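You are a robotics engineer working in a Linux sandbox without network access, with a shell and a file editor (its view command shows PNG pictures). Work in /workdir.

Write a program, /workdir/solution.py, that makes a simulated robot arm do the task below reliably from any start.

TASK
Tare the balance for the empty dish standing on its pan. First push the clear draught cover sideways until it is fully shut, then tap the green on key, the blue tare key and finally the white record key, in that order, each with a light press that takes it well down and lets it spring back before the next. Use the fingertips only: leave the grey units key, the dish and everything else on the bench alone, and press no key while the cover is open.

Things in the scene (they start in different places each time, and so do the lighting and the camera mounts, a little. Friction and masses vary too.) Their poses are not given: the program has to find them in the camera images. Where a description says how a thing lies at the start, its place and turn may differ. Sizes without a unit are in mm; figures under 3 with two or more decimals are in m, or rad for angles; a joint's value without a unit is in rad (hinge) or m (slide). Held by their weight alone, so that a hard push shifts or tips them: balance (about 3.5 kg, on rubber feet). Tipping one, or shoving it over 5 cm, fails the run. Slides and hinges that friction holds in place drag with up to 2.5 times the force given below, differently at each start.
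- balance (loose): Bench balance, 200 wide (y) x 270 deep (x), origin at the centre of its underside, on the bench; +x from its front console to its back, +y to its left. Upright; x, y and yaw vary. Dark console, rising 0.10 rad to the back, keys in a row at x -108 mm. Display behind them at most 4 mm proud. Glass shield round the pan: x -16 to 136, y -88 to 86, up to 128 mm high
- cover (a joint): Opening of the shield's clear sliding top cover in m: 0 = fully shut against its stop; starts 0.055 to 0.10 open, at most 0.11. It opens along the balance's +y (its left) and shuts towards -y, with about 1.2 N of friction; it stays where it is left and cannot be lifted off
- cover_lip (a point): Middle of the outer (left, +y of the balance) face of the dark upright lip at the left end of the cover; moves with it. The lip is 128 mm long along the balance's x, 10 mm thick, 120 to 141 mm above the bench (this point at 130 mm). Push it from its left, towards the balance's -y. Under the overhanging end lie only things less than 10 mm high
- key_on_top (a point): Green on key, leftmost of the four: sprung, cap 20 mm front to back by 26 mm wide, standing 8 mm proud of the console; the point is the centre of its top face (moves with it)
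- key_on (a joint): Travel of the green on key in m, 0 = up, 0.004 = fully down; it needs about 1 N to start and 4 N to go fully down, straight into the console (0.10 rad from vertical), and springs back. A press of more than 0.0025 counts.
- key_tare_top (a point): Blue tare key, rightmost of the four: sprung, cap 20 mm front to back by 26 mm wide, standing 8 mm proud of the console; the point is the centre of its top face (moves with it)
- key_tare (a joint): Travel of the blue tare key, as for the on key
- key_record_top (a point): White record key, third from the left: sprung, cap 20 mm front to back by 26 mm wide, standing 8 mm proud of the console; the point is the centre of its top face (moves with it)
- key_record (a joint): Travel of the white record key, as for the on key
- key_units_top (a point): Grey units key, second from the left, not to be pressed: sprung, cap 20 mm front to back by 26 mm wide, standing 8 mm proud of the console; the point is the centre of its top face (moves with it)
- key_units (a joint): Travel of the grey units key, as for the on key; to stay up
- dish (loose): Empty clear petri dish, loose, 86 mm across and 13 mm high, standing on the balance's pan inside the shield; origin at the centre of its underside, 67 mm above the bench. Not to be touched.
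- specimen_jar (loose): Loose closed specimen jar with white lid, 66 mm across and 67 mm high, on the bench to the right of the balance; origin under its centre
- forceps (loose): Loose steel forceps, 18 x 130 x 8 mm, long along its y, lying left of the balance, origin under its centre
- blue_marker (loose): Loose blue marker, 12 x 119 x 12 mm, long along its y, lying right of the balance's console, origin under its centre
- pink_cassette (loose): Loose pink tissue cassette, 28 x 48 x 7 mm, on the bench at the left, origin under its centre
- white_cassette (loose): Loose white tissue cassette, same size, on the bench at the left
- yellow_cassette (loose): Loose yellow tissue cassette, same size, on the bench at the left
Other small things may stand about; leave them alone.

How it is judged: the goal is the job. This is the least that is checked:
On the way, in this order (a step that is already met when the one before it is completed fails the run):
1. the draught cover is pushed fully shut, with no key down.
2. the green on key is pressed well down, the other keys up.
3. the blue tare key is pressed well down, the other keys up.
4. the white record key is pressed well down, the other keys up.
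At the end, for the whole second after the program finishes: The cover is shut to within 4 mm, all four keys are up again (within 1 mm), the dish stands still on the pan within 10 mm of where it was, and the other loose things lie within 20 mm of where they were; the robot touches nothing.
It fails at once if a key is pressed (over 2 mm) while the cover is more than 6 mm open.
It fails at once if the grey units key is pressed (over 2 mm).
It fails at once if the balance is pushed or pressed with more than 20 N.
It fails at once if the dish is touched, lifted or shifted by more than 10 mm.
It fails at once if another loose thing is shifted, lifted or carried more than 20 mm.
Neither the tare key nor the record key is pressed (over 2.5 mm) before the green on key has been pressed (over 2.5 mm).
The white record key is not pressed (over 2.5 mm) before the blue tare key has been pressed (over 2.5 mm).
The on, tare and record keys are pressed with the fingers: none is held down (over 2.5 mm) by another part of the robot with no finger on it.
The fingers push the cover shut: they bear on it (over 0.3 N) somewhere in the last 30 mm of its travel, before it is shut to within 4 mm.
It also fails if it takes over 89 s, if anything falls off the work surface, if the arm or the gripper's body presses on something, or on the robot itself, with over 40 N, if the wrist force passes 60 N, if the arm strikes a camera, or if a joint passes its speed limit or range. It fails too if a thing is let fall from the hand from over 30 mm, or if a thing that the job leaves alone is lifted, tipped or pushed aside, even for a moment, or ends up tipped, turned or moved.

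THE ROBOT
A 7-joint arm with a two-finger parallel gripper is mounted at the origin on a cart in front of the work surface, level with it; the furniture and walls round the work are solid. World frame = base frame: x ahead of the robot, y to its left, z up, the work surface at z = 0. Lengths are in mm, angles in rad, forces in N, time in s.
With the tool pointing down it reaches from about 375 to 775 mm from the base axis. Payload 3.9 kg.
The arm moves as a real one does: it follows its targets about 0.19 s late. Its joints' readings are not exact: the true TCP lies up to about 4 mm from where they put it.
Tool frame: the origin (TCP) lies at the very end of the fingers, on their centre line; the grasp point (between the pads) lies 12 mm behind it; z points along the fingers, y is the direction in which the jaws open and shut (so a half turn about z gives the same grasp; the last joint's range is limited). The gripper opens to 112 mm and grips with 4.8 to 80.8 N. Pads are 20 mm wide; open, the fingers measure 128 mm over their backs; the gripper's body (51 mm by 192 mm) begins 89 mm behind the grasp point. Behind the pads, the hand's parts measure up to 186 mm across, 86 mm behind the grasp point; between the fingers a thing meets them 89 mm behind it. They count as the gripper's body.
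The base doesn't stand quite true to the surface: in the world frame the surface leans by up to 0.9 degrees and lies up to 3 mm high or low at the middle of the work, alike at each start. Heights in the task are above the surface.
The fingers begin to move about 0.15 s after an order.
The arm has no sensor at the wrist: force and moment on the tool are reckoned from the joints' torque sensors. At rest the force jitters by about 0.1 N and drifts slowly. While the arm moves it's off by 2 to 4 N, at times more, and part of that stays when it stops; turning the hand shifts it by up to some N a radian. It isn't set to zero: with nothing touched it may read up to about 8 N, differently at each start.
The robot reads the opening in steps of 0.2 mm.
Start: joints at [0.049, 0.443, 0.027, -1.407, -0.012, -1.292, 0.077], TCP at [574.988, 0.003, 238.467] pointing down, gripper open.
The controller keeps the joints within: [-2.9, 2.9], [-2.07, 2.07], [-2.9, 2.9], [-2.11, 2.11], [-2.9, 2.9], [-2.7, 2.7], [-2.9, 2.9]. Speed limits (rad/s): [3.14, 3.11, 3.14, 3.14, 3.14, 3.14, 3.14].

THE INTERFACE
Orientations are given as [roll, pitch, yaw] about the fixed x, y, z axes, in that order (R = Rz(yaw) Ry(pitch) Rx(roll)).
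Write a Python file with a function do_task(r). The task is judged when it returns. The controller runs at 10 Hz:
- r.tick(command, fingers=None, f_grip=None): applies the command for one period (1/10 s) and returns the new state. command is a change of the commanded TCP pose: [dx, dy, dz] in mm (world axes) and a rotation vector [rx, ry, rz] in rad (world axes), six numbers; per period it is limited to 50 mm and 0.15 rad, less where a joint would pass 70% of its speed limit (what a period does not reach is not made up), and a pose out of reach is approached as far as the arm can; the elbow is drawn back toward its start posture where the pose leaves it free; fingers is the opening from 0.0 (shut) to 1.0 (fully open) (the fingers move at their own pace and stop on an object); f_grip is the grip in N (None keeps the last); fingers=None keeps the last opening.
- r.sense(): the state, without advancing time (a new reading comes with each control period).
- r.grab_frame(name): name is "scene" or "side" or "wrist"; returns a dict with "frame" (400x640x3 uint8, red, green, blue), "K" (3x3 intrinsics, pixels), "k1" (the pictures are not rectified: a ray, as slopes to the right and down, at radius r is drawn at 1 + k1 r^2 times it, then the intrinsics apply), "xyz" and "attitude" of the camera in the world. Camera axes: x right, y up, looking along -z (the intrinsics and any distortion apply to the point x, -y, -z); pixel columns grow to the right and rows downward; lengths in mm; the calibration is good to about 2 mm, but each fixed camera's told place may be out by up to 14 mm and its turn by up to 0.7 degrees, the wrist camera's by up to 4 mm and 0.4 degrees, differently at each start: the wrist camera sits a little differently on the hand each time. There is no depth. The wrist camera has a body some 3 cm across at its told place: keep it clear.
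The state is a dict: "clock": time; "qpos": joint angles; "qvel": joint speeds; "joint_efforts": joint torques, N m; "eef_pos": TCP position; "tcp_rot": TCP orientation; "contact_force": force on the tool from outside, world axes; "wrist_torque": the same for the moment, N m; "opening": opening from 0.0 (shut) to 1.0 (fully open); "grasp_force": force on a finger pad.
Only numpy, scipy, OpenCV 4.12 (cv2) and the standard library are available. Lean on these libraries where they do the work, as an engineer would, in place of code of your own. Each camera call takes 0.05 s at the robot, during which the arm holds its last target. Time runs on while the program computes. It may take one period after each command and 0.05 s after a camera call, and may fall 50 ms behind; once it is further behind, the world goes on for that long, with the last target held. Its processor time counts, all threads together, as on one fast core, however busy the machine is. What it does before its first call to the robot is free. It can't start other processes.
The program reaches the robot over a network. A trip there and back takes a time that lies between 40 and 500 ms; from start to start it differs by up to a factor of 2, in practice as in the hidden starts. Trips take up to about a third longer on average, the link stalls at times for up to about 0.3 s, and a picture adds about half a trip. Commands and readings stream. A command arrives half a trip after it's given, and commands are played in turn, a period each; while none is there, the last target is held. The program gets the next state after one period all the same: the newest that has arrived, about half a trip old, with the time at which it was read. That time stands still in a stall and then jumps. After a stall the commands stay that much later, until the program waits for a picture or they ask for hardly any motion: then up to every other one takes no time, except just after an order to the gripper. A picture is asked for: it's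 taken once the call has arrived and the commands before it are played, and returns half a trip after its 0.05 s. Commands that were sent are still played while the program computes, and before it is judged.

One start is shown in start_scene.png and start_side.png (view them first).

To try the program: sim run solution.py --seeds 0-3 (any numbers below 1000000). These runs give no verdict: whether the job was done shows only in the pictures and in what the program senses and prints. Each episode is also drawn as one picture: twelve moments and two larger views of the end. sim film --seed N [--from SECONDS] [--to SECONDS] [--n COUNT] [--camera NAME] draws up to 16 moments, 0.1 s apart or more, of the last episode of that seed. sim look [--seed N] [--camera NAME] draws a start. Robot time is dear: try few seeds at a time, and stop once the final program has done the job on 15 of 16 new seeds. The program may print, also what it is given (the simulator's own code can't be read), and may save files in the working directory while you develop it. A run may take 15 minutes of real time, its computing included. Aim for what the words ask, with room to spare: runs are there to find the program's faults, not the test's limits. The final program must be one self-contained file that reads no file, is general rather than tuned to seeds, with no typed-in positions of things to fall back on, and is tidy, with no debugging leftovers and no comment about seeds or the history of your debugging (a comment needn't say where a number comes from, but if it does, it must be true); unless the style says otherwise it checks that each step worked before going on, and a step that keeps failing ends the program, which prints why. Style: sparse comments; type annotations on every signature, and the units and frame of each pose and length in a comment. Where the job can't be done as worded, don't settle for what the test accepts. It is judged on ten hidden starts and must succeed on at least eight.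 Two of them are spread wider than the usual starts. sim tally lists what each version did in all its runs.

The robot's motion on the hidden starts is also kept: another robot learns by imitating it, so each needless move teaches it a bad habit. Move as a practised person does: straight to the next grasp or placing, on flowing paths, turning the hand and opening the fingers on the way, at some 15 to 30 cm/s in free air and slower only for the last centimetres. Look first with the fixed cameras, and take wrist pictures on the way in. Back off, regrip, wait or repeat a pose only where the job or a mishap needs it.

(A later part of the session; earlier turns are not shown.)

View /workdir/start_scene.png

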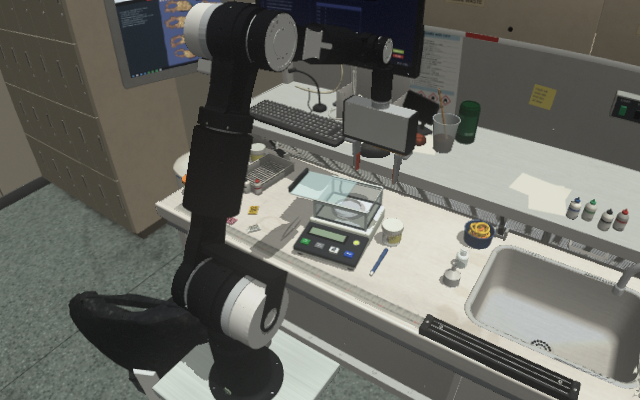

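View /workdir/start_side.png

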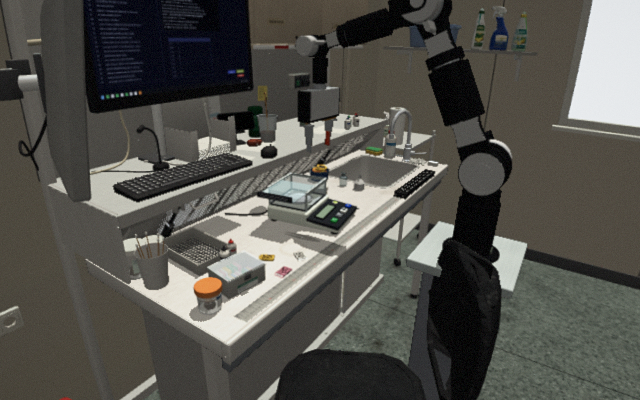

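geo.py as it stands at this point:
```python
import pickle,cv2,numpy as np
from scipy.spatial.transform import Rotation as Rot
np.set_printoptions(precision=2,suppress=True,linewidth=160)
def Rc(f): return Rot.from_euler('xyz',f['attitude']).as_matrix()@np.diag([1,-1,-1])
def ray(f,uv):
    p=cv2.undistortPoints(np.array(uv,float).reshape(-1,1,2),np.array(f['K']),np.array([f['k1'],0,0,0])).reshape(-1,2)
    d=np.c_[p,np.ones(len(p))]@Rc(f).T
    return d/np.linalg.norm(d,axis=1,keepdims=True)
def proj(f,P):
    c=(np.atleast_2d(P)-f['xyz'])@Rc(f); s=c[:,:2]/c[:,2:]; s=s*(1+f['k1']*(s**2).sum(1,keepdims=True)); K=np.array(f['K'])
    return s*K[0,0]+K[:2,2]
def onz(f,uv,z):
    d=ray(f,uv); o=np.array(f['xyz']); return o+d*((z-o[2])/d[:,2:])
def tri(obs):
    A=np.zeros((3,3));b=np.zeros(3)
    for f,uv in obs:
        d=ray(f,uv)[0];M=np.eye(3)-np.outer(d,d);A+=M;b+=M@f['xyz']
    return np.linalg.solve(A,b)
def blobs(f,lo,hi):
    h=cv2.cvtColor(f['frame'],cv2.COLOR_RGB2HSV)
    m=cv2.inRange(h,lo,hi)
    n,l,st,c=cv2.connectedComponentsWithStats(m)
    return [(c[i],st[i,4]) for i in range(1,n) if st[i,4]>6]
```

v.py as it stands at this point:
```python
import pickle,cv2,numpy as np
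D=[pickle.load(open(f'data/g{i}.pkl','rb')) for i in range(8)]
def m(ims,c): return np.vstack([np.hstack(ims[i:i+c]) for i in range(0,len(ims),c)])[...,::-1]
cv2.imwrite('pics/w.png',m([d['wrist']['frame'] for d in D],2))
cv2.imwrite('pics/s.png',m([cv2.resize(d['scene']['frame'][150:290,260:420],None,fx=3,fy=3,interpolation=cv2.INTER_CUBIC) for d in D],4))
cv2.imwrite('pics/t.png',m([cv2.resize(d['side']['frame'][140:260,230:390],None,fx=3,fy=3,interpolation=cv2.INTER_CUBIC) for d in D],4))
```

```bash
cd /workdir; cat > probe.py <<'E'
import pickle,cv2,numpy as np
from scipy.spatial.transform import Rotation as Rot
E
sed -n '3,$p' geo.py >> probe.py; cat >> probe.py <<'E'
def do_task(r):
    log=[];pics=[]
    s=r.sense(); cmd=np.r_[s['eef_pos'],0.]
    tag=['']
    def tick(p,**k):
        d=p-cmd; cmd[:]=p
        s=r.tick([*d[:3],0,0,d[3]],**k); log.append((tag[0],cmd.copy(),s)); return s
    def move(p,v=200,**k):
        p=np.array(p,float);a=cmd.copy();n=max(3,int(np.linalg.norm((p-a)[:3])/v*15))
        for i in range(1,n+1):
            t=i/n;tick(a+(p-a)*t*t*(3-2*t),**k)
    def wait(n,**k):
        for _ in range(n): s=tick(cmd.copy(),**k)
        return s
    def pic(n='wrist'):
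        f=r.grab_frame(n);pics.append((tag[0],n,f,r.sense()));return f
    # seed 1
    g=np.array([420.0,76.3,40]);b=np.array([457.5,-57.5,40])
    ey=(g-b)/np.linalg.norm(g-b);ex=np.cross(ey,[0,0,1]);yaw=np.arctan2(ex[1],ex[0]);o=(g+b)/2+108*ex;o[2]=0
    W=lambda x,y,z:np.r_[o+x*ex+y*ey+[0,0,z],yaw]
    f=pic()
    P=onz(f,[[5/2.5,368/2.5],[165/2.5,738/2.5]],141);L=np.c_[(P-o)@ex,(P-o)@ey];print(L)
    ly=L[:,1].mean()
    tag[0]='go';move(W(40,ly+30,175),fingers=0.,f_grip=20);pic();wait(8);pic()
    tag[0]='down';move(W(40,ly+25,124),100);wait(5);pic()
    tag[0]='push';move(W(40,118,124),60);s=wait(6);pic()
    tag[0]='creep'
    F=[]
    for i in range(70):
        s=tick(cmd-np.r_[ey*.5,0]);F.append(np.dot(s['contact_force'],ey))
        if i>5 and F[-1]-F[5]>5:break
    tag[0]='hold';wait(6);pic();pic('scene')
    tag[0]='off';move(cmd+np.r_[ey*12,0],50);wait(4);pic()
    tag[0]='tokey';move(W(-60,115,124));pic();move(W(-108,69,90));pic();wait(5);pic()
    for nm,y in(('on',69),('tare',-69),('rec',-23)):
        tag[0]=nm+'_go';move(W(-108,y,60));wait(4);pic();move(W(-108,y,49),60);wait(4)
        tag[0]=nm;F=[]
        for i in range(50):
            s=tick(cmd-np.r_[0,0,.5,0]);F.append(s['contact_force'][2])
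            if i>5 and F[-1]-F[5]>6:break
        tag[0]=nm+'_hold';wait(5);pic()
        tag[0]=nm+'_up';move(W(-108,y,60),60)
    wait(3)
    pickle.dump((log,pics,o,ex,ey),open('/workdir/data/p1.pkl','wb'))
E
sim run probe.py --seeds 1; cat > b.py <<'E'
from geo import *
log,pics,o,ex,ey=pickle.load(open('data/p1.pkl','rb'))
R=np.array([ex,ey,[0,0,1]])
for t,c,s in log: print(f"{t:9s}{s['clock']:.2f}",R@(c[:3]-o),R@(s['eef_pos']-o),R@s['contact_force'],round(s['opening'],3))
ims=[p[2]['frame'] for p in pics]
while len(ims)%3: ims.append(ims[0]*0)
cv2.imwrite('pics/w.png',np.vstack([np.hstack(ims[i:i+3]) for i in range(0,len(ims),3)])[...,::-1])
E
python3 b.py > out.txt; head -c 29000 out.txt
```

View /workdir/pics/w.png

```text
seed 1: ran (32.8 s)
  peaks (forces smoothed over 0.04 s; joint_speed as a share of its limit): {'wrist_N': 25.87, 'joint_speed': 0.17}
  printed:
    [[124.54 159.59]
     [ -0.   162.36]]
seed 1 drawn, picture: /workdir/pics/film_9_1.png
1 run
go       0.29 [ 20.49 -43.56 237.26] [ 20.34 -45.69 237.85] [-1.16 -2.72 -0.66] 1.0
go       0.40 [ 20.99 -37.55 235.67] [ 20.31 -45.68 237.83] [-1.02 -2.67 -0.67] 1.0
go       0.50 [ 21.77 -28.14 233.17] [ 20.31 -45.66 237.83] [-1.06 -2.69 -0.53] 1.0
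go       0.60 [ 22.8  -15.8  229.89] [ 20.42 -45.19 237.8 ] [-0.45 -3.33 -0.59] 0.93
go       0.71 [ 24.03  -1.03 225.97] [ 20.56 -40.95 235.69] [-1.61 -3.17 -1.54] 0.816
go       0.80 [ 25.42  15.68 221.53] [ 21.14 -32.95 232.79] [-1.28 -2.29 -1.53] 0.715
go       0.89 [ 26.93  33.86 216.71] [ 22.34 -22.23 230.47] [-0.14 -1.54 -0.46] 0.611
go       1.01 [ 28.52  53.01 211.62] [ 23.99  -6.22 227.25] [-1.52 -2.57  0.02] 0.482
go       1.11 [ 30.16  72.65 206.41] [ 25.43   9.16 223.66] [ 0.21 -2.59 -1.24] 0.37
go       1.19 [ 31.79  92.29 201.2 ] [ 26.7   23.46 220.05] [ 0.09 -1.44  0.37] 0.277
go       1.31 [ 33.38 111.44 196.11] [ 28.55  45.02 214.65] [ 0.13 -0.64  0.91] 0.148
go       1.40 [ 34.9  129.62 191.29] [ 30.2   62.6  211.01] [ 0.02 -3.32  0.21] 0.047
go       1.47 [ 36.29 146.34 186.85] [ 31.42  75.51 208.74] [ 0.07 -2.27 -1.26] 0.011
go       1.60 [ 37.52 161.11 182.93] [ 33.85 101.15 203.49] [ 1.09 -2.06 -1.  ] 0.004
go       1.70 [ 38.54 173.44 179.65] [ 34.99 118.8  197.57] [ 0.47 -2.   -0.82] 0.004
go       1.80 [ 39.32 182.86 177.15] [ 36.05 133.89 192.19] [-0.72 -0.95 -1.63] 0.004
go       1.89 [ 39.82 188.86 175.56] [ 37.11 147.68 187.77] [ 0.41 -2.26 -0.12] 0.004
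go       2.00 [ 40.   190.97 175.  ] [ 37.87 162.7  183.08] [ 1.11 -1.19  1.14] 0.004
go       2.42 [ 40.   190.97 175.  ] [ 39.17 190.48 175.07] [ 0.78  0.06 -1.35] 0.004
go       2.53 [ 40.   190.97 175.  ] [ 39.7  191.14 175.31] [ 0.09  0.15 -1.73] 0.004
go       2.62 [ 40.   190.97 175.  ] [ 40.   191.43 175.47] [ 0.25  0.21 -1.85] 0.004
go       2.73 [ 40.   190.97 175.  ] [ 40.26 192.25 175.54] [-0.09  0.61 -2.22] 0.004
go       2.83 [ 40.   190.97 175.  ] [ 40.51 191.51 175.63] [-0.03  0.89 -2.16] 0.004
go       2.92 [ 40.   190.97 175.  ] [ 40.69 190.36 175.75] [-0.63  0.3  -1.99] 0.004
go       3.02 [ 40.   190.97 175.  ] [ 40.63 190.37 175.72] [-0.51  0.26 -1.15] 0.004
go       3.13 [ 40.   190.97 175.  ] [ 40.51 190.57 175.69] [-0.57  0.58 -1.18] 0.004
down     3.51 [ 40.   190.7  172.17] [ 40.48 190.8  175.65] [-0.43  0.71 -1.35] 0.004
down     3.61 [ 40.   189.98 164.89] [ 40.43 190.85 175.62] [-0.16  0.77 -1.33] 0.004
down     3.71 [ 40.   189.01 154.93] [ 40.42 190.82 175.39] [-0.35  0.77 -1.82] 0.004
down     3.81 [ 40.   187.94 144.07] [ 42.33 190.93 174.06] [-0.53  1.76 -2.3 ] 0.004
down     3.90 [ 40.   186.96 134.11] [ 43.33 190.58 169.75] [-0.01  0.3   0.51] 0.004
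down     4.02 [ 40.   186.25 126.83] [ 42.02 189.41 159.24] [-0.13 -0.13 -0.33] 0.004
down     4.11 [ 40.   185.97 124.  ] [ 41.26 188.39 149.63] [ 2.18 -0.17 -2.38] 0.004
down     4.19 [ 40.   185.97 124.  ] [ 40.83 187.52 141.21] [ 0.72 -1.96 -1.21] 0.004
down     4.31 [ 40.   185.97 124.  ] [ 40.38 186.52 131.68] [ 0.67 -0.52 -1.39] 0.004
down     4.41 [ 40.   185.97 124.  ] [ 40.21 186.04 127.11] [-0.69 -0.14 -1.89] 0.004
down     4.51 [ 40.   185.97 124.  ] [ 40.33 185.91 125.49] [-0.69 -1.76 -2.14] 0.004
down     4.61 [ 40.   185.97 124.  ] [ 40.47 185.91 125.13] [-0.78 -1.33 -1.84] 0.004
push     4.98 [ 40.   185.21 124.  ] [ 40.02 185.77 124.51] [-0.73 -1.83 -1.1 ] 0.004
push     5.09 [ 40.   183.05 124.  ] [ 39.98 185.79 124.46] [-0.54 -1.6  -0.96] 0.004
push     5.19 [ 40.  179.7 124. ] [ 39.94 185.73 124.42] [-0.46 -1.42 -0.68] 0.004
push     5.30 [ 40.   175.35 124.  ] [ 39.87 185.21 124.42] [-0.34 -1.07 -0.64] 0.004
push     5.40 [ 40.   170.21 124.  ] [ 39.82 184.56 124.45] [-0.09 -1.29  0.07] 0.004
push     5.51 [ 40.   164.47 124.  ] [ 40.09 183.62 124.5 ] [-0.34 -0.83 -0.14] 0.004
push     5.59 [ 40.   158.33 124.  ] [ 40.42 180.91 124.56] [-0.8  -0.38 -0.19] 0.004
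push     5.70 [ 40.   151.99 124.  ] [ 40.72 174.75 124.38] [-0.66 -0.97 -0.01] 0.004
push     5.80 [ 40.   145.65 124.  ] [ 40.34 168.26 123.8 ] [ 0.24 -2.25 -0.33] 0.004
push     5.90 [ 40.   139.51 124.  ] [ 40.29 162.65 123.46] [-0.94  2.74  2.45] 0.004
push     6.01 [ 40.   133.77 124.  ] [ 40.27 155.7  123.11] [-1.33  2.3   2.49] 0.004
push     6.10 [ 40.   128.62 124.  ] [ 40.23 149.4  122.85] [0.79 2.31 2.07] 0.004
push     6.20 [ 40.   124.27 124.  ] [ 40.13 142.86 122.65] [-0.86  2.94  2.18] 0.004
push     6.31 [ 40.   120.92 124.  ] [ 40.07 136.41 122.8 ] [-0.09  2.76 -1.99] 0.004
push     6.40 [ 40.   118.76 124.  ] [ 39.95 131.57 123.05] [-0.51  2.55 -2.64] 0.004
push     6.51 [ 40. 118. 124.] [ 39.88 126.48 123.5 ] [ 1.39  0.91 -3.31] 0.004
push     6.60 [ 40. 118. 124.] [ 39.92 122.94 123.9 ] [ 1.82  1.68 -3.41] 0.004
push     6.70 [ 40. 118. 124.] [ 39.94 120.18 124.12] [ 0.95  1.91 -2.57] 0.004
push     6.80 [ 40. 118. 124.] [ 39.93 118.69 124.23] [ 1.88  1.67 -2.89] 0.004
push     6.90 [ 40. 118. 124.] [ 39.91 118.15 124.3 ] [ 2.32  2.17 -3.01] 0.004
push     7.00 [ 40. 118. 124.] [ 39.87 117.94 124.3 ] [ 3.26  2.13 -2.48] 0.004
push     7.11 [ 40. 118. 124.] [ 39.82 117.65 124.3 ] [ 3.35  1.91 -2.6 ] 0.004
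creep    7.48 [ 40.  117.5 124. ] [ 39.71 116.97 124.38] [ 3.    1.73 -1.88] 0.004
creep    7.59 [ 40. 117. 124.] [ 39.74 116.92 124.43] [ 2.94  1.64 -1.74] 0.004
creep    7.68 [ 40.  116.5 124. ] [ 39.7  116.91 124.39] [ 3.17  1.56 -1.64] 0.004
creep    7.79 [ 40. 116. 124.] [ 39.77 116.85 124.49] [ 1.36  1.54 -2.31] 0.004
creep    7.89 [ 40.  115.5 124. ] [ 39.86 116.63 124.59] [ 0.39  1.27 -2.13] 0.004
creep    7.99 [ 40. 115. 124.] [ 40.02 116.44 124.76] [ 0.12  0.89 -0.98] 0.004
creep    8.10 [ 40.  114.5 124. ] [ 40.22 116.21 124.93] [-0.3   1.01 -0.76] 0.004
creep    8.20 [ 40. 114. 124.] [ 40.36 116.07 125.03] [-0.01  1.28 -0.83] 0.004
creep    8.29 [ 40.  113.5 124. ] [ 40.43 115.9  125.12] [-0.43  1.22 -0.59] 0.004
creep    8.40 [ 40. 113. 124.] [ 40.5 115.7 125.2] [-0.48  1.2  -0.96] 0.004
creep    8.47 [ 40.  112.5 124. ] [ 40.55 115.54 125.26] [-0.42  1.3  -0.91] 0.004
creep    8.59 [ 40. 112. 124.] [ 40.55 114.61 125.29] [-0.74  1.42 -1.12] 0.004
creep    8.69 [ 40.  111.5 124. ] [ 40.63 113.58 125.36] [-1.21  1.46 -1.31] 0.004
creep    8.79 [ 40. 111. 124.] [ 40.64 112.83 125.4 ] [-0.77  2.22 -1.54] 0.004
creep    8.88 [ 40.  110.5 124. ] [ 40.66 112.19 125.44] [-1.15  1.89 -1.02] 0.004
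creep    8.99 [ 40. 110. 124.] [ 40.71 111.6  125.5 ] [-1.13  2.26 -1.71] 0.004
creep    9.09 [ 40.  109.5 124. ] [ 40.71 111.11 125.54] [-0.87  1.44 -2.  ] 0.004
creep    9.19 [ 40. 109. 124.] [ 40.72 110.58 125.56] [-0.96  1.22 -1.32] 0.004
creep    9.30 [ 40.  108.5 124. ] [ 40.75 110.06 125.6 ] [-0.77  2.   -1.6 ] 0.004
creep    9.39 [ 40. 108. 124.] [ 40.74 109.59 125.62] [-1.05  1.9  -1.95] 0.004
creep    9.49 [ 40.  107.5 124. ] [ 40.78 109.09 125.57] [-0.92  1.5  -0.23] 0.004
creep    9.59 [ 40. 107. 124.] [ 40.75 108.47 125.44] [-1.12  2.05  3.13] 0.004
creep    9.69 [ 40.  106.5 124. ] [ 40.8  107.95 125.33] [0.08 2.   3.68] 0.004
creep    9.79 [ 40. 106. 124.] [ 40.8  107.43 125.19] [-0.43  2.    4.15] 0.004
creep    9.89 [ 40.  105.5 124. ] [ 40.76 106.95 125.08] [0.07 1.88 3.44] 0.004
creep    9.99 [ 40. 105. 124.] [ 40.72 106.68 124.96] [0.13 1.81 3.19] 0.004
creep    10.10 [ 40.  104.5 124. ] [ 40.67 106.1  124.9 ] [0.81 1.64 3.43] 0.004
creep    10.19 [ 40. 104. 124.] [ 40.66 105.61 124.85] [1.76 1.44 3.4 ] 0.004
creep    10.28 [ 40.  103.5 124. ] [ 40.66 105.13 124.84] [1.54 1.08 3.1 ] 0.004
creep    10.39 [ 40. 103. 124.] [ 40.62 104.51 124.8 ] [1.74 0.93 3.28] 0.004
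creep    10.49 [ 40.  102.5 124. ] [ 40.54 104.28 124.71] [2.33 1.4  3.35] 0.004
creep    10.59 [ 40. 102. 124.] [ 40.52 103.73 124.71] [2.59 1.42 2.98] 0.004
creep    10.68 [ 40.  101.5 124. ] [ 40.54 103.21 124.73] [2.58 1.21 2.53] 0.004
creep    10.79 [ 40. 101. 124.] [ 40.51 102.65 124.72] [3.06 0.85 3.  ] 0.004
creep    10.89 [ 40.  100.5 124. ] [ 40.47 102.12 124.68] [3.7  1.12 2.72] 0.004
creep    10.98 [ 40. 100. 124.] [ 40.46 101.64 124.67] [3.6  1.22 2.53] 0.004
creep    11.09 [ 40.   99.5 124. ] [ 40.41 101.04 124.65] [3.65 1.47 1.78] 0.004
creep    11.19 [ 40.  99. 124.] [ 40.43 100.53 124.65] [3.88 1.24 2.26] 0.004
creep    11.29 [ 40.   98.5 124. ] [ 40.33 100.23 124.59] [3.23 0.41 1.3 ] 0.004
creep    11.39 [ 40.  98. 124.] [ 40.33  99.72 124.58] [4.01 0.73 1.98] 0.004
creep    11.50 [ 40.   97.5 124. ] [ 40.31  99.14 124.56] [3.87 0.33 1.86] 0.004
creep    11.59 [ 40.  97. 124.] [ 40.26  98.66 124.53] [3.97 0.46 2.04] 0.004
creep    11.69 [ 40.   96.5 124. ] [ 40.27  98.18 124.53] [3.51 0.19 1.37] 0.004
creep    11.79 [ 40.  96. 124.] [ 40.22  97.62 124.5 ] [3.17 0.36 0.75] 0.004
creep    11.89 [ 40.   95.5 124. ] [ 40.23  97.39 124.5 ] [2.93 1.34 1.55] 0.004
creep    11.99 [ 40.  95. 124.] [ 40.26  97.32 124.53] [1.78 2.59 1.5 ] 0.004
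creep    12.09 [ 40.   94.5 124. ] [ 40.3   97.28 124.52] [1.34 3.89 2.16] 0.004
creep    12.20 [ 40.  94. 124.] [ 40.29  97.27 124.53] [1.06 5.44 2.34] 0.004
creep    12.29 [ 40.   93.5 124. ] [ 40.29  97.22 124.56] [1.36 6.68 2.78] 0.004
hold     12.40 [ 40.   93.5 124. ] [ 40.28  97.22 124.57] [1.1  7.84 2.93] 0.004
hold     12.48 [ 40.   93.5 124. ] [ 40.29  97.17 124.57] [0.9  9.13 3.48] 0.004
hold     12.59 [ 40.   93.5 124. ] [ 40.26  97.16 124.56] [ 0.93 10.56  3.88] 0.004
hold     12.69 [ 40.   93.5 124. ] [ 40.28  97.15 124.56] [ 0.76 10.94  4.1 ] 0.004
hold     12.78 [ 40.   93.5 124. ] [ 40.27  97.15 124.57] [ 0.65 11.    4.01] 0.004
hold     12.89 [ 40.   93.5 124. ] [ 40.29  97.16 124.58] [ 0.76 10.88  3.91] 0.004
off      13.54 [ 40.    96.61 124.  ] [ 40.27  97.17 124.57] [ 0.77 10.91  4.02] 0.004
off      13.65 [ 40.   102.39 124.  ] [ 40.29  97.15 124.59] [ 0.81 10.9   4.02] 0.004
off      13.75 [ 40.  105.5 124. ] [ 40.32  97.14 124.61] [ 0.72 10.91  4.03] 0.004
off      13.85 [ 40.  105.5 124. ] [ 40.29  97.18 124.59] [ 1.11 10.94  3.67] 0.004
off      13.94 [ 40.  105.5 124. ] [ 40.21  97.72 124.56] [ 0.03 -2.23 -1.27] 0.004
off      14.06 [ 40.  105.5 124. ] [ 40.31  99.62 124.66] [ 0.83 -1.25 -0.25] 0.004
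off      14.15 [ 40.  105.5 124. ] [ 40.4  101.58 124.71] [ 0.88 -1.54 -0.31] 0.004
tokey    14.54 [ 34.46 106.03 124.  ] [ 40.54 104.65 124.81] [ 0.25 -0.96 -0.89] 0.004
tokey    14.64 [ 20.17 107.38 124.  ] [ 40.53 104.73 124.81] [ 0.28 -0.81 -0.87] 0.004
tokey    14.74 [  0.64 109.24 124.  ] [ 40.09 105.01 124.55] [ 1.19 -1.32 -0.12] 0.004
tokey    14.82 [-20.64 111.26 124.  ] [ 35.24 105.87 121.77] [ 2.1  -0.76 -0.36] 0.004
tokey    14.94 [-40.17 113.12 124.  ] [ 22.83 106.72 120.36] [ 0.41 -0.15 -0.55] 0.004
tokey    15.04 [-54.46 114.47 124.  ] [  6.99 107.73 121.15] [ 0.38 -1.29 -1.74] 0.004
tokey    15.14 [-60. 115. 124.] [-11.87 109.58 121.76] [ 0.63 -2.48 -0.07] 0.004
tokey    15.53 [-64.99 110.22 120.46] [-57.64 114.46 123.61] [ 0.9  -1.9  -1.23] 0.004
tokey    15.63 [-76.9   98.81 112.03] [-58.89 114.61 123.9 ] [ 0.22 -2.34 -1.76] 0.004
tokey    15.74 [-91.1   85.19 101.97] [-60.25 114.15 123.25] [ 0.15 -0.83 -1.29] 0.004
tokey    15.83 [-103.01   73.78   93.54] [-64.07 112.32 120.58] [ 0.17 -0.04 -1.22] 0.004
tokey    15.93 [-108.   69.   90.] [-72.   105.55 115.06] [ 0.48  1.24 -0.32] 0.004
tokey    16.32 [-108.   69.   90.] [-105.81   71.57   91.99] [ 0.75 -0.35 -0.54] 0.004
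tokey    16.43 [-108.   69.   90.] [-106.79   70.12   91.12] [ 0.38 -1.93 -0.39] 0.004
tokey    16.52 [-108.   69.   90.] [-107.17   69.62   90.82] [ 0.13 -1.11 -0.44] 0.004
tokey    16.62 [-108.   69.   90.] [-107.33   69.28   90.76] [ 0.29 -0.61 -0.11] 0.004
tokey    16.71 [-108.   69.   90.] [-107.47   68.98   90.75] [-0.16 -0.83  0.03] 0.004
on_go    17.10 [-108.     69.     82.22] [-107.76   68.03   90.86] [-0.45 -0.86  0.07] 0.004
on_go    17.20 [-108.     69.     67.78] [-107.8    68.01   90.85] [-0.39 -0.82  0.03] 0.004
on_go    17.30 [-108.   69.   60.] [-106.7    68.02   90.65] [-0.51 -1.78  0.32] 0.004
on_go    17.40 [-108.   69.   60.] [-105.45   68.12   86.38] [ 0.39 -1.96  0.63] 0.004
on_go    17.50 [-108.   69.   60.] [-106.25   68.27   75.68] [ 0.91 -2.11 -1.19] 0.004
on_go    17.60 [-108.   69.   60.] [-107.65   68.37   66.32] [ 1.56 -0.7  -0.59] 0.004
on_go    17.70 [-108.   69.   60.] [-108.03   68.25   62.25] [ 0.51 -0.29 -1.93] 0.004
on_go    18.08 [-108.     69.     57.15] [-107.53   68.76   60.88] [ 0.48  0.37 -0.48] 0.004
on_go    18.18 [-108.     69.     51.85] [-107.57   68.84   60.79] [ 0.54 -0.08 -0.32] 0.004
on_go    18.28 [-108.   69.   49.] [-107.49   68.87   60.28] [ 0.82 -0.26  0.2 ] 0.004
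on_go    18.38 [-108.   69.   49.] [-107.4    68.87   58.23] [ 0.03 -0.38  0.78] 0.004
on_go    18.49 [-108.   69.   49.] [-107.6    68.89   54.26] [-0.6  -0.66 -0.38] 0.004
on_go    18.58 [-108.   69.   49.] [-107.93   68.88   51.39] [ 0.32 -1.18 -1.38] 0.004
on_go    18.68 [-108.   69.   49.] [-107.94   68.83   50.03] [ 0.87 -1.48 -0.64] 0.004
on       18.79 [-108.    69.    48.5] [-107.74   68.87   49.75] [ 0.8  -1.9  -0.96] 0.004
on       18.89 [-108.   69.   48.] [-107.65   68.87   49.75] [ 0.79 -2.03 -0.76] 0.004
on       18.98 [-108.    69.    47.5] [-107.64   68.87   49.66] [ 0.88 -2.28 -0.59] 0.004
on       19.08 [-108.   69.   47.] [-107.54   68.85   49.39] [ 0.65 -2.57 -0.67] 0.004
on       19.18 [-108.    69.    46.5] [-107.46   68.86   48.99] [ 0.53 -2.58 -0.3 ] 0.004
on       19.28 [-108.   69.   46.] [-107.41   68.84   48.45] [ 1.19 -2.73 -0.69] 0.004
on       19.38 [-108.    69.    45.5] [-107.78   68.86   47.81] [ 1.88 -2.51 -0.04] 0.004
on       19.48 [-108.   69.   45.] [-107.72   68.84   47.39] [ 1.31 -3.21  0.32] 0.004
on       19.58 [-108.    69.    44.5] [-107.66   68.85   46.92] [ 1.08 -3.1   0.66] 0.004
on       19.68 [-108.   69.   44.] [-107.63   68.86   46.44] [ 0.28 -2.67  1.21] 0.004
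on       19.78 [-108.    69.    43.5] [-107.61   68.84   45.92] [ 0.1  -2.93  1.31] 0.004
on       19.89 [-108.   69.   43.] [-107.56   68.82   45.4 ] [ 0.24 -3.07  1.2 ] 0.004
on       19.98 [-108.    69.    42.5] [-107.55   68.84   44.95] [ 0.34 -2.93  1.87] 0.004
on       20.09 [-108.   69.   42.] [-107.5    68.82   44.42] [ 0.14 -3.    1.72] 0.004
on       20.18 [-108.    69.    41.5] [-107.45   68.83   43.97] [ 0.3  -2.92  2.31] 0.004
on       20.27 [-108.   69.   41.] [-107.4    68.82   43.55] [ 0.03 -2.65  4.36] 0.004
on       20.38 [-108.    69.    40.5] [-107.39   68.8    43.25] [-0.51 -1.85  9.4 ] 0.004
on_hold  20.48 [-108.    69.    40.5] [-107.33   68.82   43.08] [-1.41 -1.64 13.09] 0.004
on_hold  20.59 [-108.    69.    40.5] [-107.32   68.83   42.84] [-2.37 -1.51 18.98] 0.004
on_hold  20.68 [-108.    69.    40.5] [-107.3    68.78   42.71] [-3.14 -1.47 22.43] 0.004
on_hold  20.78 [-108.    69.    40.5] [-107.3    68.8    42.65] [-3.55 -1.52 23.68] 0.004
on_hold  20.88 [-108.    69.    40.5] [-107.28   68.84   42.63] [-3.6  -1.39 23.9 ] 0.004
on_up    21.27 [-108.     69.     43.55] [-107.29   68.82   42.62] [-3.32 -1.4  24.46] 0.004
on_up    21.38 [-108.     69.     50.25] [-107.29   68.81   42.61] [-3.37 -1.51 24.38] 0.004
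on_up    21.48 [-108.     69.     56.95] [-107.31   68.81   42.62] [-3.17 -1.16 24.18] 0.004
on_up    21.57 [-108.   69.   60.] [-107.35   68.81   42.71] [ 0.54 -1.65 21.98] 0.004
tare_go  21.68 [-108.     65.14   60.  ] [-108.82   68.96   44.38] [ 2.76 -3.72  2.48] 0.004
tare_go  21.77 [-108.     54.65   60.  ] [-111.66   69.39   48.6 ] [ 2.18 -2.11 -1.28] 0.004
tare_go  21.88 [-108.     39.19   60.  ] [-111.03   69.5    53.93] [ 1.04 -0.91 -0.19] 0.004
tare_go  21.98 [-108.     20.42   60.  ] [-108.96   67.95   57.75] [-0.83 -0.89 -2.68] 0.004
tare_go  22.08 [-108.   -0.   60.] [-108.02   60.39   59.3 ] [ 1.21 -0.71 -0.94] 0.004
tare_go  22.18 [-108.    -20.42   60.  ] [-107.14   46.46   60.92] [ 0.72  0.15 -0.43] 0.004
tare_go  22.28 [-108.    -39.19   60.  ] [-106.02   29.14   63.05] [ 0.94 -1.85  0.95] 0.004
tare_go  22.38 [-108.    -54.65   60.  ] [-105.42   11.41   64.1 ] [ 0.89 -0.94  0.16] 0.004
tare_go  22.48 [-108.    -65.14   60.  ] [-105.37  -10.33   64.32] [ 1.09 -1.31 -0.37] 0.004
tare_go  22.58 [-108.  -69.   60.] [-105.53  -29.56   64.33] [0.8  0.3  0.35] 0.004
tare_go  22.68 [-108.  -69.   60.] [-105.75  -45.02   64.35] [ 0.75 -0.45 -0.72] 0.004
tare_go  22.77 [-108.  -69.   60.] [-106.28  -58.15   64.13] [ 2.3  -2.23  0.67] 0.004
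tare_go  22.88 [-108.  -69.   60.] [-107.06  -65.67   63.06] [ 1.91 -0.95  0.45] 0.004
tare_go  22.98 [-108.  -69.   60.] [-107.75  -68.74   61.94] [ 1.15 -0.57  0.16] 0.004
tare_go  23.37 [-108.    -69.     57.15] [-108.24  -70.16   60.93] [1.06 0.21 0.77] 0.004
tare_go  23.48 [-108.    -69.     51.85] [-108.01  -69.77   60.8 ] [1.41 0.61 0.96] 0.004
tare_go  23.57 [-108.  -69.   49.] [-108.    -69.41   60.39] [1.32 0.81 0.65] 0.004
tare_go  23.67 [-108.  -69.   49.] [-108.08  -69.03   58.77] [1.12 0.06 0.39] 0.004
tare_go  23.77 [-108.  -69.   49.] [-105.79  -69.72   55.84] [ 1.3  -1.2  -0.29] 0.004
tare_go  23.86 [-108.  -69.   49.] [-105.95  -69.65   52.69] [ 1.57 -2.04 -0.54] 0.004
tare_go  23.97 [-108.  -69.   49.] [-106.98  -69.38   50.64] [ 1.8  -1.15 -1.2 ] 0.004
tare     24.07 [-108.   -69.    48.5] [-107.26  -69.33   50.09] [ 1.15 -1.41 -1.44] 0.004
tare     24.18 [-108.  -69.   48.] [-107.38  -69.25   49.9 ] [ 0.98 -1.14 -0.72] 0.004
tare     24.27 [-108.   -69.    47.5] [-107.44  -69.2    49.8 ] [ 0.84 -1.1  -0.85] 0.004
tare     24.38 [-108.  -69.   47.] [-107.41  -69.19   49.64] [ 0.92 -0.79 -0.69] 0.004
tare     24.48 [-108.   -69.    46.5] [-107.55  -69.18   49.  ] [ 0.64 -1.01 -1.35] 0.004
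tare     24.57 [-108.  -69.   46.] [-107.53  -69.2    48.45] [ 1.16 -0.72  0.06] 0.004
tare     24.67 [-108.   -69.    45.5] [-107.48  -69.21   47.98] [ 1.59 -0.66  0.42] 0.004
tare     24.77 [-108.  -69.   45.] [-107.47  -69.23   47.5 ] [ 1.55 -0.45  1.03] 0.004
tare     24.88 [-108.   -69.    44.5] [-107.43  -69.25   46.97] [ 1.58 -0.88  1.68] 0.004
tare     24.97 [-108.  -69.   44.] [-107.39  -69.2    46.54] [ 1.79 -0.84  1.5 ] 0.004
tare     25.07 [-108.   -69.    43.5] [-107.39  -69.22   46.03] [ 2.32 -0.83  2.01] 0.004
tare     25.18 [-108.  -69.   43.] [-107.35  -69.25   45.52] [ 3.28 -0.17  3.2 ] 0.004
tare     25.27 [-108.   -69.    42.5] [-107.29  -69.17   45.05] [ 2.72 -0.95  3.49] 0.004
tare     25.36 [-108.  -69.   42.] [-107.26  -69.21   44.59] [ 3.27 -0.4   3.42] 0.004
tare     25.48 [-108.   -69.    41.5] [-107.21  -69.25   44.25] [2.27 0.42 9.47] 0.004
tare_hold25.57 [-108.   -69.    41.5] [-107.18  -69.26   44.09] [ 1.58  0.85 12.94] 0.004
tare_hold25.68 [-108.   -69.    41.5] [-107.16  -69.26   43.89] [ 1.1   1.54 17.31] 0.004
tare_hold25.77 [-108.   -69.    41.5] [-107.11  -69.29   43.79] [ 0.82  2.03 20.42] 0.004
tare_hold25.86 [-108.   -69.    41.5] [-107.11  -69.3    43.73] [ 0.5   2.25 21.21] 0.004
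tare_hold25.97 [-108.   -69.    41.5] [-107.12  -69.27   43.68] [ 0.52  2.34 21.74] 0.004
tare_up  26.36 [-108.    -69.     44.39] [-107.08  -69.31   43.69] [ 0.46  2.22 21.99] 0.004
tare_up  26.46 [-108.    -69.     50.75] [-107.09  -69.31   43.69] [ 0.38  2.04 22.15] 0.004
tare_up  26.57 [-108.    -69.     57.11] [-107.09  -69.29   43.69] [ 0.42  2.18 22.04] 0.004
tare_up  26.66 [-108.  -69.   60.] [-107.14  -69.29   43.71] [ 2.64  0.78 21.56] 0.004
rec_go   26.76 [-108.    -57.07   60.  ] [-108.28  -68.73   44.87] [ 3.87 -3.2   2.67] 0.004
rec_go   26.80 [-108.    -34.93   60.  ] [-109.76  -68.04   46.09] [ 3.18 -3.26  2.31] 0.004
rec_go   26.96 [-108.  -23.   60.] [-111.13  -66.33   53.2 ] [ 0.35 -1.9  -2.31] 0.004
rec_go   27.06 [-108.  -23.   60.] [-108.27  -62.17   57.26] [ 1.25 -1.43 -0.51] 0.004
rec_go   27.16 [-108.  -23.   60.] [-105.7   -56.91   59.97] [ 1.06 -4.64 -0.69] 0.004
rec_go   27.26 [-108.  -23.   60.] [-107.42  -43.89   60.54] [ 0.61 -1.98 -1.19] 0.004
rec_go   27.36 [-108.  -23.   60.] [-107.66  -30.74   60.72] [ 0.39  0.55 -1.13] 0.004
rec_go   27.75 [-108.    -23.     57.15] [-107.79  -23.35   60.6 ] [ 0.23 -1.39 -0.89] 0.004
rec_go   27.85 [-108.    -23.     51.85] [-107.78  -23.34   60.58] [ 0.32 -1.26 -0.87] 0.004
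rec_go   27.96 [-108.  -23.   49.] [-107.56  -23.45   60.42] [ 0.42 -0.92 -0.66] 0.004
rec_go   28.05 [-108.  -23.   49.] [-106.79  -23.74   60.01] [ 0.98 -1.88 -0.61] 0.004
rec_go   28.15 [-108.  -23.   49.] [-106.14  -24.16   58.04] [ 1.32 -1.6  -0.51] 0.004
rec_go   28.26 [-108.  -23.   49.] [-106.95  -24.35   54.02] [ 1.8  -1.88 -1.3 ] 0.004
rec_go   28.35 [-108.  -23.   49.] [-107.56  -24.35   51.83] [ 2.11 -2.43 -0.88] 0.004
rec      28.45 [-108.   -23.    48.5] [-107.78  -24.26   50.75] [ 1.37 -3.13 -0.81] 0.004
rec      28.55 [-108.  -23.   48.] [-107.85  -23.97   50.31] [ 1.23 -2.93 -0.84] 0.004
rec      28.64 [-108.   -23.    47.5] [-107.86  -23.85   50.04] [ 1.38 -3.03 -0.97] 0.004
rec      28.75 [-108.  -23.   47.] [-107.58  -23.1    49.54] [ 1.3  -2.81 -1.67] 0.004
rec      28.86 [-108.   -23.    46.5] [-107.46  -22.62   48.91] [ 1.25 -2.2  -1.46] 0.004
rec      28.95 [-108.  -23.   46.] [-107.43  -22.51   48.43] [ 1.71 -2.35 -1.22] 0.004
rec      29.05 [-108.   -23.    45.5] [-107.4   -22.58   47.97] [ 2.43 -0.99 -0.51] 0.004
rec      29.16 [-108.  -23.   45.] [-107.4   -22.65   47.41] [ 3.03  0.16 -0.46] 0.004
rec      29.25 [-108.   -23.    44.5] [-107.34  -22.68   46.95] [2.79 0.62 0.02] 0.004
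rec      29.35 [-108.  -23.   44.] [-107.36  -22.74   46.44] [2.32 1.01 0.62] 0.004
rec      29.44 [-108.   -23.    43.5] [-107.34  -22.87   46.  ] [2.51 1.28 0.84] 0.004
rec      29.56 [-108.  -23.   43.] [-107.39  -23.04   45.43] [3.23 1.5  2.22] 0.004
rec      29.65 [-108.   -23.    42.5] [-107.38  -23.12   44.99] [2.97 1.65 2.46] 0.004
rec      29.75 [-108.  -23.   42.] [-107.39  -23.17   44.49] [2.92 1.38 2.64] 0.004
rec      29.85 [-108.   -23.    41.5] [-107.34  -23.18   44.06] [2.61 2.09 6.1 ] 0.004
rec_hold 29.95 [-108.   -23.    41.5] [-107.3   -23.15   43.86] [ 1.82  2.8  10.01] 0.004
rec_hold 30.05 [-108.   -23.    41.5] [-107.26  -23.19   43.69] [ 0.3   3.28 14.5 ] 0.004
rec_hold 30.16 [-108.   -23.    41.5] [-107.22  -23.18   43.55] [-0.35  4.02 17.8 ] 0.004
rec_hold 30.25 [-108.   -23.    41.5] [-107.22  -23.17   43.5 ] [-0.51  4.29 18.53] 0.004
rec_hold 30.36 [-108.   -23.    41.5] [-107.23  -23.16   43.49] [-0.63  4.39 18.72] 0.004
rec_up   30.73 [-108.    -23.     44.39] [-107.18  -23.17   43.49] [-0.56  4.36 18.86] 0.004
rec_up   30.84 [-108.    -23.     50.75] [-107.23  -23.19   43.48] [-0.5   4.47 18.78] 0.004
rec_up   30.93 [-108.    -23.     57.11] [-107.2   -23.16   43.5 ] [-0.53  4.43 18.89] 0.004
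rec_up   31.03 [-108.  -23.   60.] [-107.28  -23.16   43.53] [ 2.43  2.94 17.62] 0.004
rec_up   31.13 [-108.  -23.   60.] [-108.61  -22.74   44.9 ] [ 3.68 -2.66  2.24] 0.004
rec_up   31.23 [-108.  -23.   60.] [-111.25  -21.55   48.73] [ 0.43 -1.39 -1.01] 0.004
rec_up   31.34 [-108.  -23.   60.] [-110.56  -21.64   54.1 ] [-0.41 -2.75 -1.12] 0.004
```

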